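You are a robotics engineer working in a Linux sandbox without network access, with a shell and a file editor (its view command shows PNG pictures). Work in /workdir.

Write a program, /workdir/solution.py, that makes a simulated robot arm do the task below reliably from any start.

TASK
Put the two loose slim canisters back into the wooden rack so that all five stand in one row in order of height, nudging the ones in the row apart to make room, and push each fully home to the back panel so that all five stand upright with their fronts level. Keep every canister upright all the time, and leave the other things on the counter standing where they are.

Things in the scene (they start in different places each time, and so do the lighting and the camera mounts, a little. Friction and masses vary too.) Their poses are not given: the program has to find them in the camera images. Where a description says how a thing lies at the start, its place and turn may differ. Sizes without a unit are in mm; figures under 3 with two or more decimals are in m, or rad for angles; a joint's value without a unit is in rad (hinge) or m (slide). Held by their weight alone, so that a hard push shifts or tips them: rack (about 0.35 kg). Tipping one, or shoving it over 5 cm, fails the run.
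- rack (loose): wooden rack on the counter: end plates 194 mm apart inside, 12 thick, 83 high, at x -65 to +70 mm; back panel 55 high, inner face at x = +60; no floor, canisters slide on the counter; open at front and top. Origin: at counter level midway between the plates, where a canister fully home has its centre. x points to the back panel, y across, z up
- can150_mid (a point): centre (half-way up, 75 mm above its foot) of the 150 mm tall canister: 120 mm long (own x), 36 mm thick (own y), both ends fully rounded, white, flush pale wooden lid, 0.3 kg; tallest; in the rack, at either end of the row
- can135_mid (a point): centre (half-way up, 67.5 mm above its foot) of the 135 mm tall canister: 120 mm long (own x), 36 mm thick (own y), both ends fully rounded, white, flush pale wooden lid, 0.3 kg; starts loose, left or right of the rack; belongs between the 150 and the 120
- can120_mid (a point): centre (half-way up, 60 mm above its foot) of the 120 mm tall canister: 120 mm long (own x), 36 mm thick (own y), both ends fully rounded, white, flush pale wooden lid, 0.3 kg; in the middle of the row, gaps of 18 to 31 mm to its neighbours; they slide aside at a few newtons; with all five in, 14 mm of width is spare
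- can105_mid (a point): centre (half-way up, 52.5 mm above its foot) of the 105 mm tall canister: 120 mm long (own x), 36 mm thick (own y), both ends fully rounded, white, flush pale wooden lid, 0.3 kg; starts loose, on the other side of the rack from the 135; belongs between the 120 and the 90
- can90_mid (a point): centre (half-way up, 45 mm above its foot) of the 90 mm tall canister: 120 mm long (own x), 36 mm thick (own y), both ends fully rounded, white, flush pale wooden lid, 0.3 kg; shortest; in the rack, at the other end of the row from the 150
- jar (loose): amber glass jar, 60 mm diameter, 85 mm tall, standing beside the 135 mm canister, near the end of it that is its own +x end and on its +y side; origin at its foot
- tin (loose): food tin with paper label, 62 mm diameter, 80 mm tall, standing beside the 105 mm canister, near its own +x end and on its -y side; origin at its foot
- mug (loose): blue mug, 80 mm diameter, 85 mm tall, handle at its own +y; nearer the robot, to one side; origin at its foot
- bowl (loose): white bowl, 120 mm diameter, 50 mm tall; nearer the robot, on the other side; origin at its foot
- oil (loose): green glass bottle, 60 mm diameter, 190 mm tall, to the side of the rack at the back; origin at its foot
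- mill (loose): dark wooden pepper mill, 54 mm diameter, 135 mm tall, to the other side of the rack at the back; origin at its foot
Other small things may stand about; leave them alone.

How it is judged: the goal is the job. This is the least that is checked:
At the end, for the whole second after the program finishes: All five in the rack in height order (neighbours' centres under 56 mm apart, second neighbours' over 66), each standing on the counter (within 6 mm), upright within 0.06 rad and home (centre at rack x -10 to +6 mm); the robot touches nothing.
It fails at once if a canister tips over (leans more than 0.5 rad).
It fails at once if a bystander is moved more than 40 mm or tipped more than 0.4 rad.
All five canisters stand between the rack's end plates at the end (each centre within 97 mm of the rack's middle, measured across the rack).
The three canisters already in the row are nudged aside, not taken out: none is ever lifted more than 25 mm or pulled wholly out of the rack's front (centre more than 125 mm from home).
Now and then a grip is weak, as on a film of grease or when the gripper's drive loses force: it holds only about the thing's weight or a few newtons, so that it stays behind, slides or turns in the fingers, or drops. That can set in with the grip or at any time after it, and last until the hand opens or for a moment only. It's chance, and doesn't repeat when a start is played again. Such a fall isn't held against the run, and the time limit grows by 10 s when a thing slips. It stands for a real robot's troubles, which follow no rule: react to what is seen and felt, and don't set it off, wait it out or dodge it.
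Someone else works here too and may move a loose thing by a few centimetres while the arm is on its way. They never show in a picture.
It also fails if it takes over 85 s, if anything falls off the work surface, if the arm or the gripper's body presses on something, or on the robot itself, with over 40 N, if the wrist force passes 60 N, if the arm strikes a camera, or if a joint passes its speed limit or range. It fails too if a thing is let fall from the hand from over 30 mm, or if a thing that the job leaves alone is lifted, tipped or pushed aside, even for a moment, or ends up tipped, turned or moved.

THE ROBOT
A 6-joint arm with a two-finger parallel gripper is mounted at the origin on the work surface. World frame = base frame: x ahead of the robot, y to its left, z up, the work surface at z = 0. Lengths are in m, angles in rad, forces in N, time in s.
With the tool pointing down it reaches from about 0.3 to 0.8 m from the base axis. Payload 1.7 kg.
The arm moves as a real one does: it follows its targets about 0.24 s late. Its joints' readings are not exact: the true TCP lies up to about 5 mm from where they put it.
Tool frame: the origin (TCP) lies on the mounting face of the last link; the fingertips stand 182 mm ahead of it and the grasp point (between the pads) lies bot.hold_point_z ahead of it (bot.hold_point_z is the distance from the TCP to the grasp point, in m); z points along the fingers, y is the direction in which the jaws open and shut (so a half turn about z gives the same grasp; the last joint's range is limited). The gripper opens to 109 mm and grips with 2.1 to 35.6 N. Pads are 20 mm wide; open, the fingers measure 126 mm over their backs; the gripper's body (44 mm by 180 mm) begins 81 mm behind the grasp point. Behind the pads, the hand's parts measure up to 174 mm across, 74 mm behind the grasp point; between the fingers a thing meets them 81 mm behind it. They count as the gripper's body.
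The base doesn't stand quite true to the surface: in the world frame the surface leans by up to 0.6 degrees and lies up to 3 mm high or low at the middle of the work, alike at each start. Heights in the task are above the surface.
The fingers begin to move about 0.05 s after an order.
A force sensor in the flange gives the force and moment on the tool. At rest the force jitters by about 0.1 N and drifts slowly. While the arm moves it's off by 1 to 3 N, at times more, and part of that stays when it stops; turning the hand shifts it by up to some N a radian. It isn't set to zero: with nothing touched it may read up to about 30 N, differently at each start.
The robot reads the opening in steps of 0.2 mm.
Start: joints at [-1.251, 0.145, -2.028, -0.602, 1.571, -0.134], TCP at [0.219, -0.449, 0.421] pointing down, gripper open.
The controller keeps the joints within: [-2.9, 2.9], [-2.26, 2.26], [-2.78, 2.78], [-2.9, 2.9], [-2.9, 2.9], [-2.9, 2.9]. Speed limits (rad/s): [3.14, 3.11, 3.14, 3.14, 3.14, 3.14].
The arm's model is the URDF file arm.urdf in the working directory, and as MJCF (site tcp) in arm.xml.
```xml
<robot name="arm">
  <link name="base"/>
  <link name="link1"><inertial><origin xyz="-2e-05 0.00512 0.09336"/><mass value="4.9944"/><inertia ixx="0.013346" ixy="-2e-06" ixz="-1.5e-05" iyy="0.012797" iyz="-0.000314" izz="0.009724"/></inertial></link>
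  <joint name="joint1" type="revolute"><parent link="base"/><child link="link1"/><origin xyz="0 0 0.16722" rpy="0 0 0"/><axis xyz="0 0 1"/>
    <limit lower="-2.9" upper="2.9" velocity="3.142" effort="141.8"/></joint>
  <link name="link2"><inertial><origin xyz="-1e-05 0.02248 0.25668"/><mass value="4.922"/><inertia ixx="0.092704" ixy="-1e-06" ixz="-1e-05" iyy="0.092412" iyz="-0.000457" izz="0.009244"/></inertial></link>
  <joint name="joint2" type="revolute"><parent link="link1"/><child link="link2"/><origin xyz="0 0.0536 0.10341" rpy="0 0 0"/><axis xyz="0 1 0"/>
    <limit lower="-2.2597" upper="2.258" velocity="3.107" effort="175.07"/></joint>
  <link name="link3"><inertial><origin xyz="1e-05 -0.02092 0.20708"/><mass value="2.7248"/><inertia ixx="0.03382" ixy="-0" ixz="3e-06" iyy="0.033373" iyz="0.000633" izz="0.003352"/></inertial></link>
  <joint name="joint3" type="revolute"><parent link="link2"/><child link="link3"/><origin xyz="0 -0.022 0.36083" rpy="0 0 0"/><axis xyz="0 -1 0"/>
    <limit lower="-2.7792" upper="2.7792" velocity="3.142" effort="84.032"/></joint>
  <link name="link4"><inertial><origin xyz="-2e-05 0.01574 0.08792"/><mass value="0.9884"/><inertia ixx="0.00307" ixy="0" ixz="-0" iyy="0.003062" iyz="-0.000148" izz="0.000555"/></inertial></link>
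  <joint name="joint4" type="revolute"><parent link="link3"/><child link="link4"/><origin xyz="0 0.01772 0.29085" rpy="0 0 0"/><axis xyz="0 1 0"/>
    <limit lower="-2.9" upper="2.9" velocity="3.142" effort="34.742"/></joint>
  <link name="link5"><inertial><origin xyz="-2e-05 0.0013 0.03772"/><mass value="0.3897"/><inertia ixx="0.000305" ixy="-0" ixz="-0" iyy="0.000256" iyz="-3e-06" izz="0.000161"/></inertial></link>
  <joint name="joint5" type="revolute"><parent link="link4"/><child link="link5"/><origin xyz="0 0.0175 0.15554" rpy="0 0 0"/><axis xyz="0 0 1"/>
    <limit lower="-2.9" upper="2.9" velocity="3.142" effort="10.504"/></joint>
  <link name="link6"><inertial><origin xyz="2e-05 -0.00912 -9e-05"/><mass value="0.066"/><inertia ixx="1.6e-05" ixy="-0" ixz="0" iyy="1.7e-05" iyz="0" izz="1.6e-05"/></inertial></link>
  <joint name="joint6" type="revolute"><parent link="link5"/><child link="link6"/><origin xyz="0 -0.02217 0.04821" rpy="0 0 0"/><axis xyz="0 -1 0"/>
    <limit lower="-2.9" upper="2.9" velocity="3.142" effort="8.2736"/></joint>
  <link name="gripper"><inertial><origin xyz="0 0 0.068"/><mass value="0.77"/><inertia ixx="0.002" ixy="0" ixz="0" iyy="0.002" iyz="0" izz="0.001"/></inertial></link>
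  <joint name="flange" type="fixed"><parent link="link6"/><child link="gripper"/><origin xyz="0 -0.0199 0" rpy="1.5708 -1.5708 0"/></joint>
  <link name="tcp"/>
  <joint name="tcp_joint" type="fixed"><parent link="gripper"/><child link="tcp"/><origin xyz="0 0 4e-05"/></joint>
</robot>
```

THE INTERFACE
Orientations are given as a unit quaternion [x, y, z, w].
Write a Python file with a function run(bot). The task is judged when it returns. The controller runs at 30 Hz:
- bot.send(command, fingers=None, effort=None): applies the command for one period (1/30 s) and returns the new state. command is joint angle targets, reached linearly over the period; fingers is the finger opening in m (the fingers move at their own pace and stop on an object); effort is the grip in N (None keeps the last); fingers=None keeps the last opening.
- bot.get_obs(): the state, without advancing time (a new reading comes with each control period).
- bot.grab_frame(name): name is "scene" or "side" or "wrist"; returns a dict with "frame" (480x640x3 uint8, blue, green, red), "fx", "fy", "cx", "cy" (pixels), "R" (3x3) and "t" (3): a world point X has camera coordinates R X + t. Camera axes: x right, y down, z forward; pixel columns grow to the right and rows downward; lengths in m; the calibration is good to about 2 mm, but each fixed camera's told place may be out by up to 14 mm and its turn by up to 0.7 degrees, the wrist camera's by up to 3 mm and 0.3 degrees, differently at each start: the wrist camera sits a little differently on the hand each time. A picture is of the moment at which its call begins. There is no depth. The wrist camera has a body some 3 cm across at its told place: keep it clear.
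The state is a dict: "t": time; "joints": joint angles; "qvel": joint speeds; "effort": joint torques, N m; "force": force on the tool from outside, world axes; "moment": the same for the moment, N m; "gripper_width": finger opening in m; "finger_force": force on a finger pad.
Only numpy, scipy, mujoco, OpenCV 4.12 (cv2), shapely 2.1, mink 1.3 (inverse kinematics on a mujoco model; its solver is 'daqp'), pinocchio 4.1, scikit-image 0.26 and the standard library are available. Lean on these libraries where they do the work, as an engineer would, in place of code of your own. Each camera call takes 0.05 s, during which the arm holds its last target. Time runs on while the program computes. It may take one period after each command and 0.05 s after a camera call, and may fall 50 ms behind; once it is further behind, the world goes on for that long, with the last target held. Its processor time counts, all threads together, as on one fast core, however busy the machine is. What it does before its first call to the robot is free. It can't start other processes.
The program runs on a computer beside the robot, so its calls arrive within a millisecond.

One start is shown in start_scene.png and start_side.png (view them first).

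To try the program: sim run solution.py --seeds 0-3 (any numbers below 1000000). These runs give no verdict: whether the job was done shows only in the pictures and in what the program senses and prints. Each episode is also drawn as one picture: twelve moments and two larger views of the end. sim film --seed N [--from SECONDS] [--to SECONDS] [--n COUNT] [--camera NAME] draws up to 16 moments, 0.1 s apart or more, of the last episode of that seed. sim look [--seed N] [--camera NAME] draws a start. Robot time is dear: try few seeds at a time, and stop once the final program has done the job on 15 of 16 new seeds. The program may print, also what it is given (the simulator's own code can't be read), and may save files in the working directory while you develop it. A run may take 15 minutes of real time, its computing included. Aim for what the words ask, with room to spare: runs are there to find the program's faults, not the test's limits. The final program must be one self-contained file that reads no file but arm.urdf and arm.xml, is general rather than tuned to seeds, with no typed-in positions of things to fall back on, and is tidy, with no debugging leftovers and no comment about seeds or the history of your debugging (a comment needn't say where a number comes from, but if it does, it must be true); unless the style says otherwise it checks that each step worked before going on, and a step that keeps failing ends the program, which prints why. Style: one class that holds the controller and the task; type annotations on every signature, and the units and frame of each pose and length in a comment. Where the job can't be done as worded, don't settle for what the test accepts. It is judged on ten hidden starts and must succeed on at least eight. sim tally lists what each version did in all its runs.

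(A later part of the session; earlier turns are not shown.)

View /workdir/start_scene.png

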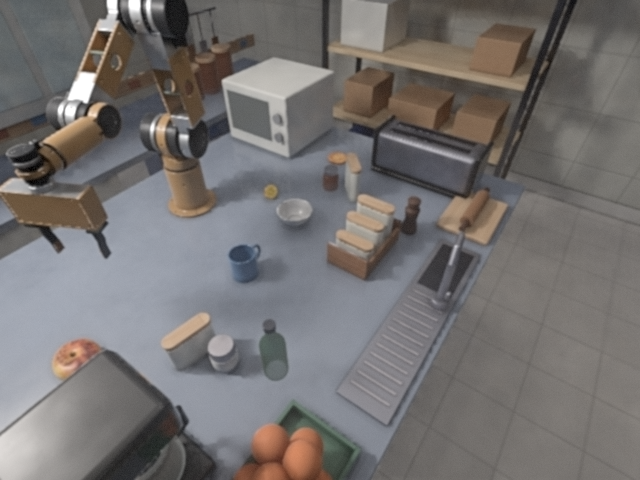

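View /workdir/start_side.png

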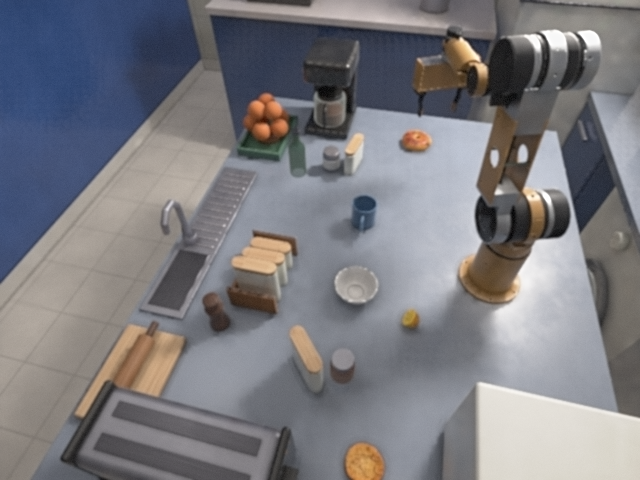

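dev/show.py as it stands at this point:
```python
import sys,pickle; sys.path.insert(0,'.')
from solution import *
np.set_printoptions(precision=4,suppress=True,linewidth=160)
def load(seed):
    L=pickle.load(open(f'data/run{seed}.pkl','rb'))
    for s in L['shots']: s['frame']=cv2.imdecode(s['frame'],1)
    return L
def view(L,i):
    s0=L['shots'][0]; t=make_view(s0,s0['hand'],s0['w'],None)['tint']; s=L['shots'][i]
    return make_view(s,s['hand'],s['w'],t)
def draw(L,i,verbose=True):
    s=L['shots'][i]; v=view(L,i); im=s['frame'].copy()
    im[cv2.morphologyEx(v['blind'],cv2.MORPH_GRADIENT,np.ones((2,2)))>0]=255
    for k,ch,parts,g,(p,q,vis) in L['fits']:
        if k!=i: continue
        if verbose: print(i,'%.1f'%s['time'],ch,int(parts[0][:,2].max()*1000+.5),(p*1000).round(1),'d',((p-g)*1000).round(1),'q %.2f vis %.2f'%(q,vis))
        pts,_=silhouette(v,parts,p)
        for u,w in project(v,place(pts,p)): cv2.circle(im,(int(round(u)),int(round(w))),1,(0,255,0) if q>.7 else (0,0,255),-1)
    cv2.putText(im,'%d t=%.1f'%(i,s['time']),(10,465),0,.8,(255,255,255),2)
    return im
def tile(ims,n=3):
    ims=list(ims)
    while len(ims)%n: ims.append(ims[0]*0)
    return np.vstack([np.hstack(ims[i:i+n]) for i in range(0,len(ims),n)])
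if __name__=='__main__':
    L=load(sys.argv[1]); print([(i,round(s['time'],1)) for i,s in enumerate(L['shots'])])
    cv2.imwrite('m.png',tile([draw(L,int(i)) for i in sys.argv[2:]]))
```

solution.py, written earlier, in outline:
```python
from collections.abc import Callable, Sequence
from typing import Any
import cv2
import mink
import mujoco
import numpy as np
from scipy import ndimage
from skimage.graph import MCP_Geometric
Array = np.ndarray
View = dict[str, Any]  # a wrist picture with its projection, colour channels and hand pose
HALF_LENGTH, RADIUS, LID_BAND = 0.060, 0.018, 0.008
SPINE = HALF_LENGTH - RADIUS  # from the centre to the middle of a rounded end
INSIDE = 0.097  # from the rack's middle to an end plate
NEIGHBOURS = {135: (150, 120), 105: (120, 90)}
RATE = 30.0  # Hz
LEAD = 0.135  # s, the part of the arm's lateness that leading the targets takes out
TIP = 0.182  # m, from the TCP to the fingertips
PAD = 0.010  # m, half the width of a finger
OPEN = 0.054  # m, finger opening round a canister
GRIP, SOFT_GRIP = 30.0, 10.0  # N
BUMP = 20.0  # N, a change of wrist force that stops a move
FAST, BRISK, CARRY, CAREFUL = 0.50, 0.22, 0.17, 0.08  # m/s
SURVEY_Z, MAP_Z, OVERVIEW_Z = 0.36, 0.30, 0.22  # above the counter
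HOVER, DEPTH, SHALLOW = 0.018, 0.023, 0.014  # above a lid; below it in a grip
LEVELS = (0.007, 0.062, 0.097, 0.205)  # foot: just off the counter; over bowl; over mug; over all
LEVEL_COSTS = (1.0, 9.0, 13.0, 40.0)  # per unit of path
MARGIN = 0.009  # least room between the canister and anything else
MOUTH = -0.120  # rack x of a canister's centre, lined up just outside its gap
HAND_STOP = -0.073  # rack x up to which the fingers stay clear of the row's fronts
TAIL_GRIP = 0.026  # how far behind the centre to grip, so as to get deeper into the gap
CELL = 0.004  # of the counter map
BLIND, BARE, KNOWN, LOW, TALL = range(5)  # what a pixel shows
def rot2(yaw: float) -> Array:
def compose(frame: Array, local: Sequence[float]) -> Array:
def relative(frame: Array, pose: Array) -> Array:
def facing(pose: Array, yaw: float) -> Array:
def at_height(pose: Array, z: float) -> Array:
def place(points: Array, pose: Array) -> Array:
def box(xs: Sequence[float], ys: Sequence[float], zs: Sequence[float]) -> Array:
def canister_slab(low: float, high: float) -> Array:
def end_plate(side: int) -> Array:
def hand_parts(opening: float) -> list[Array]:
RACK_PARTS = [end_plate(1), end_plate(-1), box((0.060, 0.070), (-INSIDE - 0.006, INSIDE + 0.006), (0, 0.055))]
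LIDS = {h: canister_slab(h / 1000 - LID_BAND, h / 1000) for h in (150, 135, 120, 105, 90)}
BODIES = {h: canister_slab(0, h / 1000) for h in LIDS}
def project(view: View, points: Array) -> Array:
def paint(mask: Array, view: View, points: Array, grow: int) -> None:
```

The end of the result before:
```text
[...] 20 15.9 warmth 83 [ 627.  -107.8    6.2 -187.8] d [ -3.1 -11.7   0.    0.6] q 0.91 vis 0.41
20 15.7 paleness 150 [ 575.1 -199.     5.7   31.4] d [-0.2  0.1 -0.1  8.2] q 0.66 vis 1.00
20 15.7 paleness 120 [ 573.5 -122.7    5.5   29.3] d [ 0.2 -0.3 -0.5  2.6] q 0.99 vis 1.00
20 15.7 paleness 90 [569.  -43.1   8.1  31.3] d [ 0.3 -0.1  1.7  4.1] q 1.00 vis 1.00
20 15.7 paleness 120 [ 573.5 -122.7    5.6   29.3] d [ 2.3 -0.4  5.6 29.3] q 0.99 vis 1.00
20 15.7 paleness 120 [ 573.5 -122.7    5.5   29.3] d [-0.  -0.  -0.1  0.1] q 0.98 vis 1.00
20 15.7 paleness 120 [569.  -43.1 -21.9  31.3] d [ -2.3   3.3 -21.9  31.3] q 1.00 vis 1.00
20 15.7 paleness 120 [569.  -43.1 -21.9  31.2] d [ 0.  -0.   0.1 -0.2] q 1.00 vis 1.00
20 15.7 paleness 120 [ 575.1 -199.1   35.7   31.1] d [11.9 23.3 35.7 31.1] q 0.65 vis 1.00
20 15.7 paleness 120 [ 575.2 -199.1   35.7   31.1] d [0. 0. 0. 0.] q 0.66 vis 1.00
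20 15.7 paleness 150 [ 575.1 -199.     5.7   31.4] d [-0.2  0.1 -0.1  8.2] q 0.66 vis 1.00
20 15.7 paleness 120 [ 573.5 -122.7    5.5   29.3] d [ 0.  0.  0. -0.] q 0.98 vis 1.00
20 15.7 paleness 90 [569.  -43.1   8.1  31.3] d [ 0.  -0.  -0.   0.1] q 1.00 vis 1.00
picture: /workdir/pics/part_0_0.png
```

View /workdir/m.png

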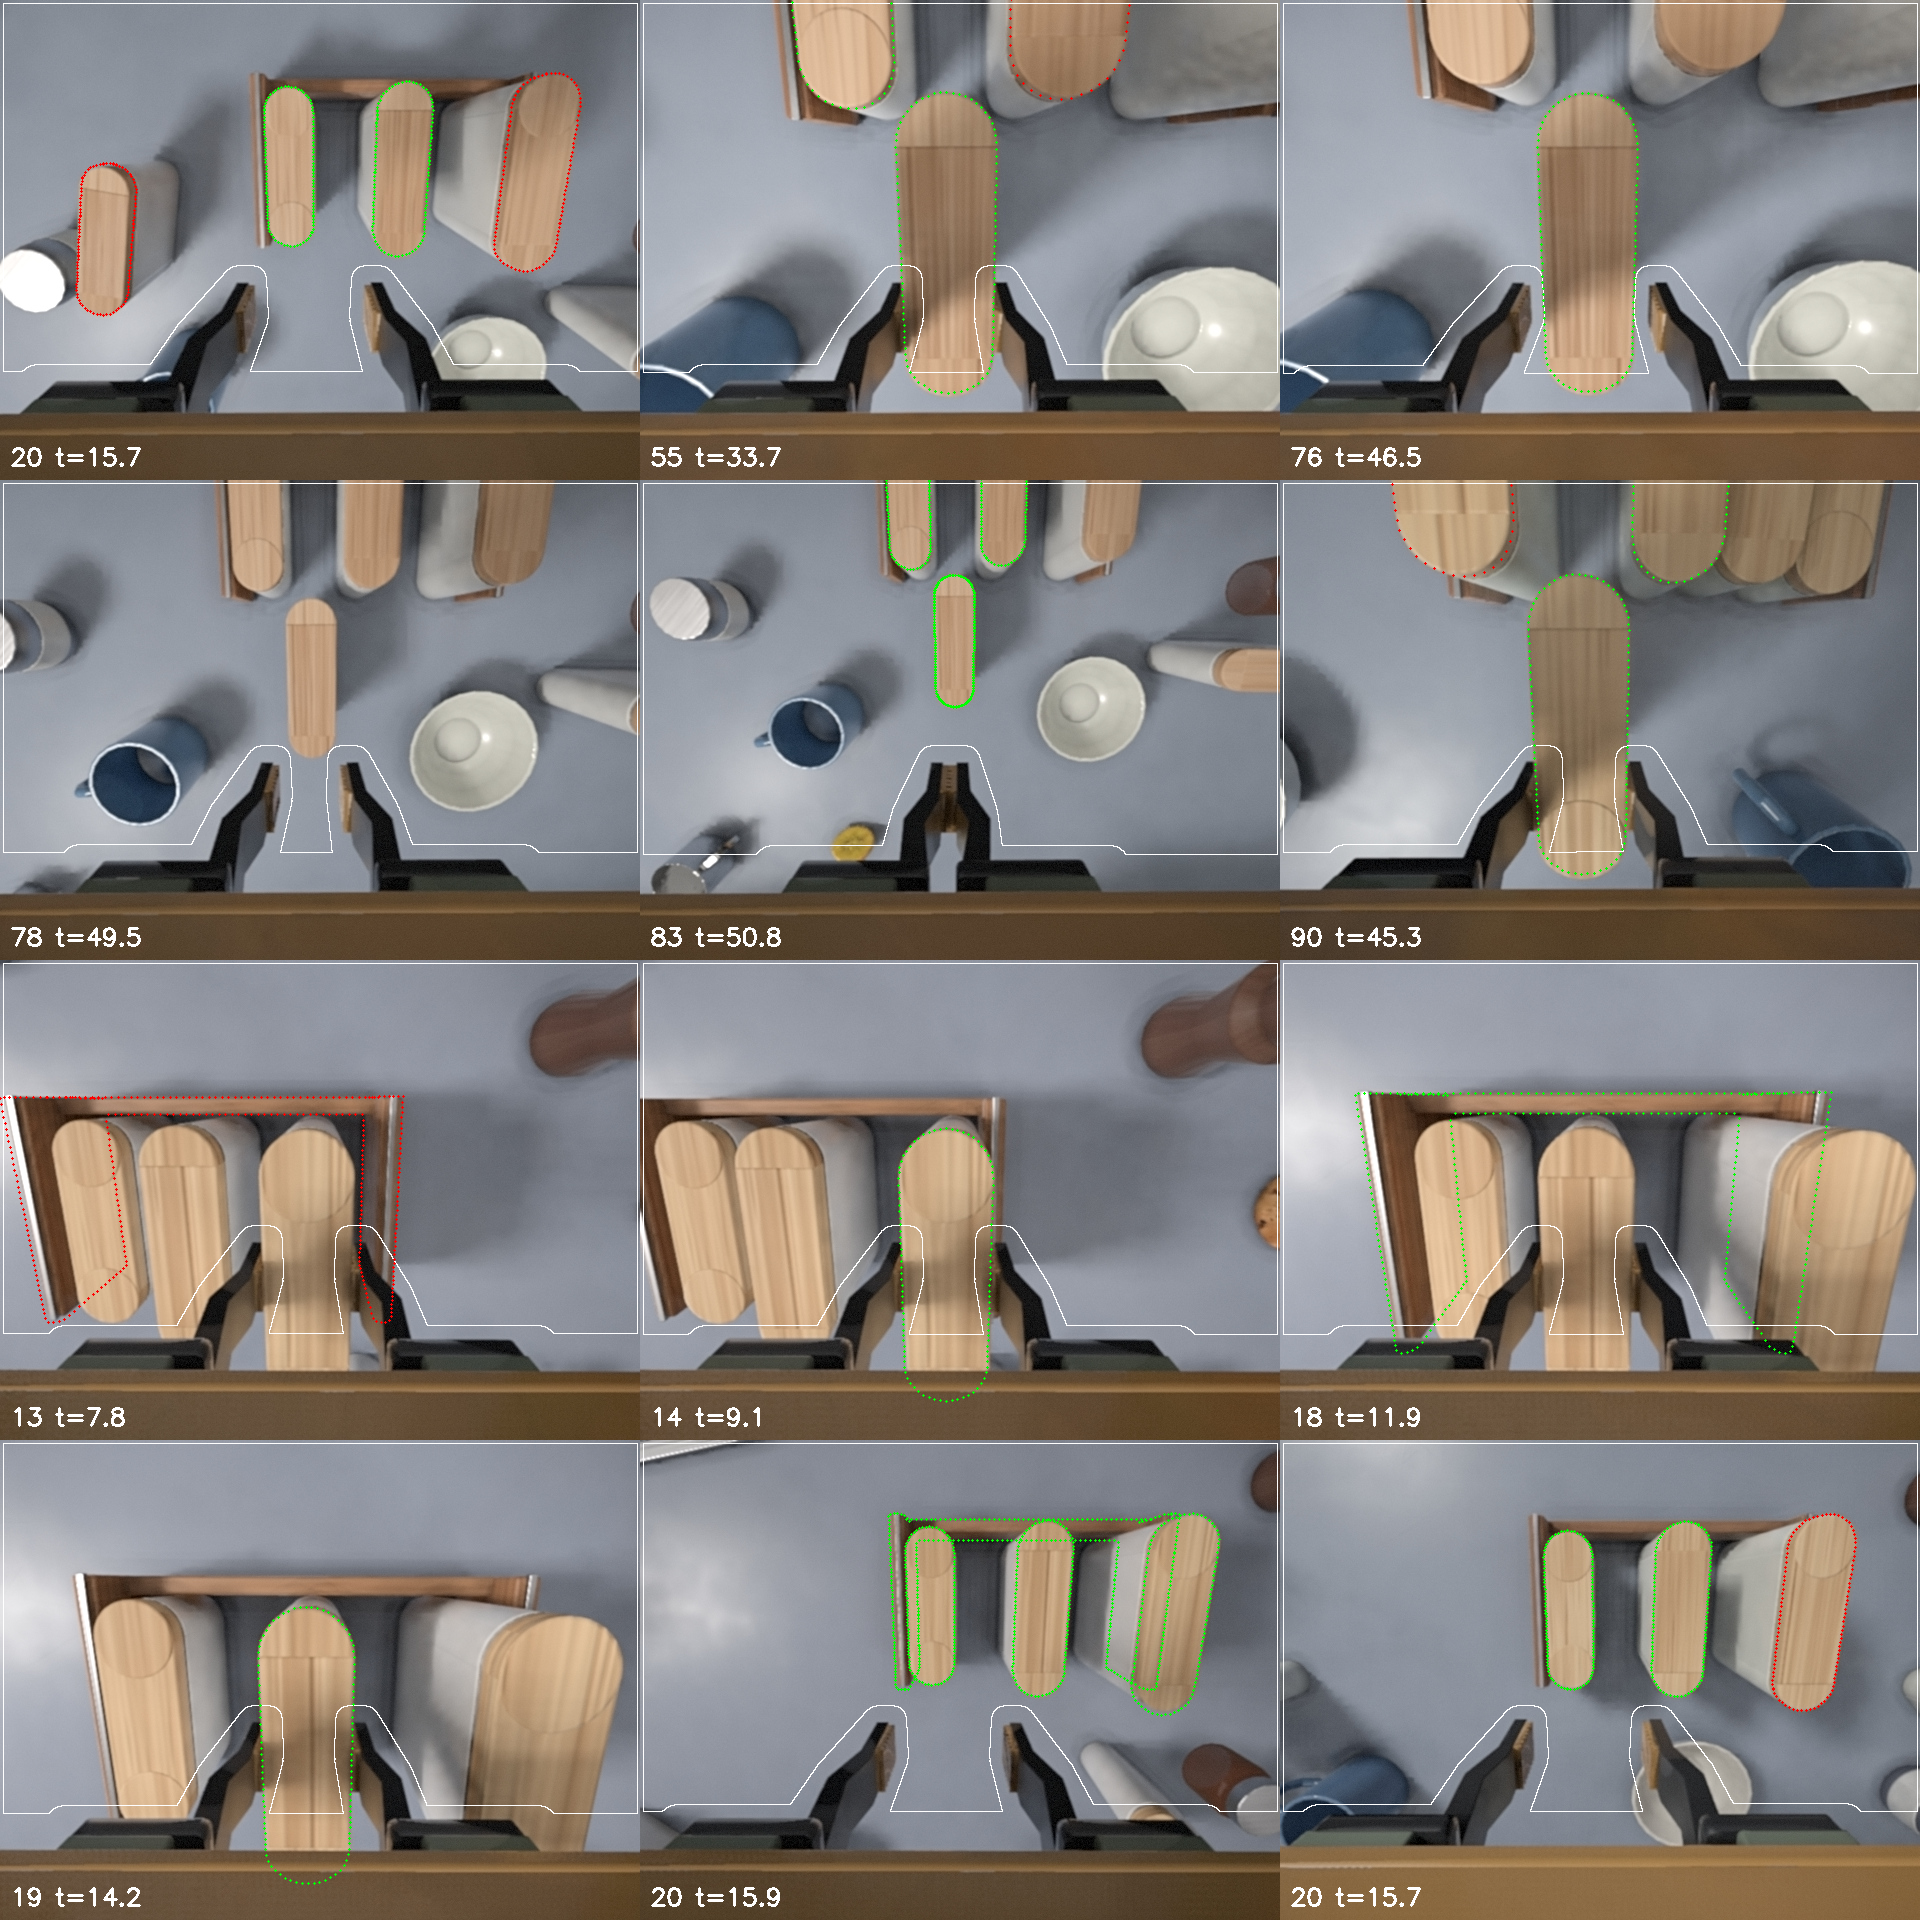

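```bash
cd /workdir; python - <<'E'
import sys; sys.path.insert(0,'dev')
from show import *
import solution
L=load(2); g=np.array(L['log'])
for i in (10,11,12,13,14,15,16,17,18,19,20):
    s=L['shots'][i]; r=g[np.argmin(np.abs(g[:,0]-s['time']))]
    print(i,'%.2f'%s['time'],'track err',((s['hand']-r[1:5])*1000).round(1),[ (relative(s['hand'],f[4][0])*1000).round(1) for f in L['fits'] if f[0]==i][:1])
ims=[]
for seed,i,h in [(2,20,150),(3,20,150),(0,55,120),(1,90,150)]:
    L=load(seed); v=view(L,i); p=[f[4][0] for f in L['fits'] if f[0]==i and abs(f[2][0][:,2].max()-h/1000)<1e-4][0]
    im=L['shots'][i]['frame']; c=project(v,place(np.array([[-0.035,0,h/1000]]),p))[0]
    o=np.maximum((c-[90,90]).astype(int),0); crop=cv2.resize(im[o[1]:o[1]+180,o[0]:o[0]+180],None,fx=5,fy=5,interpolation=cv2.INTER_CUBIC)
    out=np.zeros((900,900,3),np.uint8); out[:crop.shape[0],:crop.shape[1]]=crop
    for dz,col in ((0,(0,255,0)),(0.008,(255,0,0)),(0.012,(0,0,255))):
        for u,w in project(v,place(canister_slab(h/1000-dz,h/1000-dz),p)): cv2.circle(out,(int((u-o[0]+.5)*5),int((w-o[1]+.5)*5)),3,col,-1)
    ims.append(out)
cv2.imwrite('m.png',tile(ims,2))
for band in (6,7,8,9,10,11,12):
    qs=[];zs=[]
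    for seed,i,h in [(2,20,150),(3,20,150),(0,20,150),(1,20,150),(0,55,120),(1,90,150)]:
        L=load(seed); v=view(L,i); p=[f[4][0] for f in L['fits'] if f[0]==i and abs(f[2][0][:,2].max()-h/1000)<1e-4][0]
        r=fit_outline(v,'paleness',[canister_slab(h/1000-band/1000,h/1000)],p,v['blind'],(0,1,2,3) if i==20 else (0,1)); qs.append(r[1]); zs.append(r[0][2]*1000)
    print(band,np.round(qs,2),np.round(zs,1))
E
```

View /workdir/m.png

```text
10 6.62 track err [-0.2 -1.7 -1.6 -1.7] [array([   0.2,    1.4, -169.1,   10.7])]
11 7.47 track err [ 0.  -0.1 -0.8 -0. ] [array([  -0.2,    0.3, -129. ,   -4.2])]
12 7.79 track err [ 0.1 -0.1 -0.7  0.1] [array([  -0.2,   -0.1, -127.4,   -0.7])]
13 7.84 track err [ 0.1 -0.1 -0.7  0.1] [array([   2.2,   58.3, -127.5,    1. ])]
14 9.12 track err [-0.9 -0.5 -0.2 -0.4] [array([  -0.3,    0.5, -128.7,   -9.4])]
15 10.68 track err [ 0.7  2.4 -0.4  2.8] [array([  -0.3,   -1.6, -138.1,    1.4])]
16 11.53 track err [-0.6 -0.3 -2.1 -0.9] [array([  0.6,   0.6, -97. ,  -5. ])]
17 11.84 track err [-0.6 -0.3 -2.1 -0.8] [array([  0.5,   0.2, -96. ,  -4.3])]
18 11.89 track err [-0.7 -0.3 -2.1 -0.8] [array([  3.6,  -2.2, -96.2,   1.1])]
19 14.24 track err [-1.4 -0.6  0.3 -1. ] [array([  0.5,   0. , -96.4,  -2.2])]
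20 15.86 track err [0.8 0.8 1.5 1.2] [array([  46.9, -135.6, -216.1,   -8.5])]
6 [0.76 0.65 0.65 0.76 0.65 0.81] [16.   5.4  5.3  1.8  3.1  1.9]
7 [0.74 0.64 0.65 0.73 0.69 0.73] [11.9  5.5  5.5  1.7  3.1  1.9]
8 [0.77 0.68 0.75 0.77 0.69 0.62] [8.9 5.9 5.7 1.8 3.1 1.9]
9 [0.88 0.86 0.95 0.84 0.77 0.65] [6.6 6.3 5.2 2.  3.1 1.9]
10 [0.98 0.98 0.99 0.8  0.81 0.62] [4.6 6.  4.6 1.9 3.1 1.9]
11 [0.99 0.99 0.99 0.73 0.92 0.54] [3.6 5.5 3.8 1.9 3.1 1.9]
12 [0.99 1.   0.99 0.8  0.92 0.62] [2.6 4.8 3.1 2.5 3.1 1.9]
```

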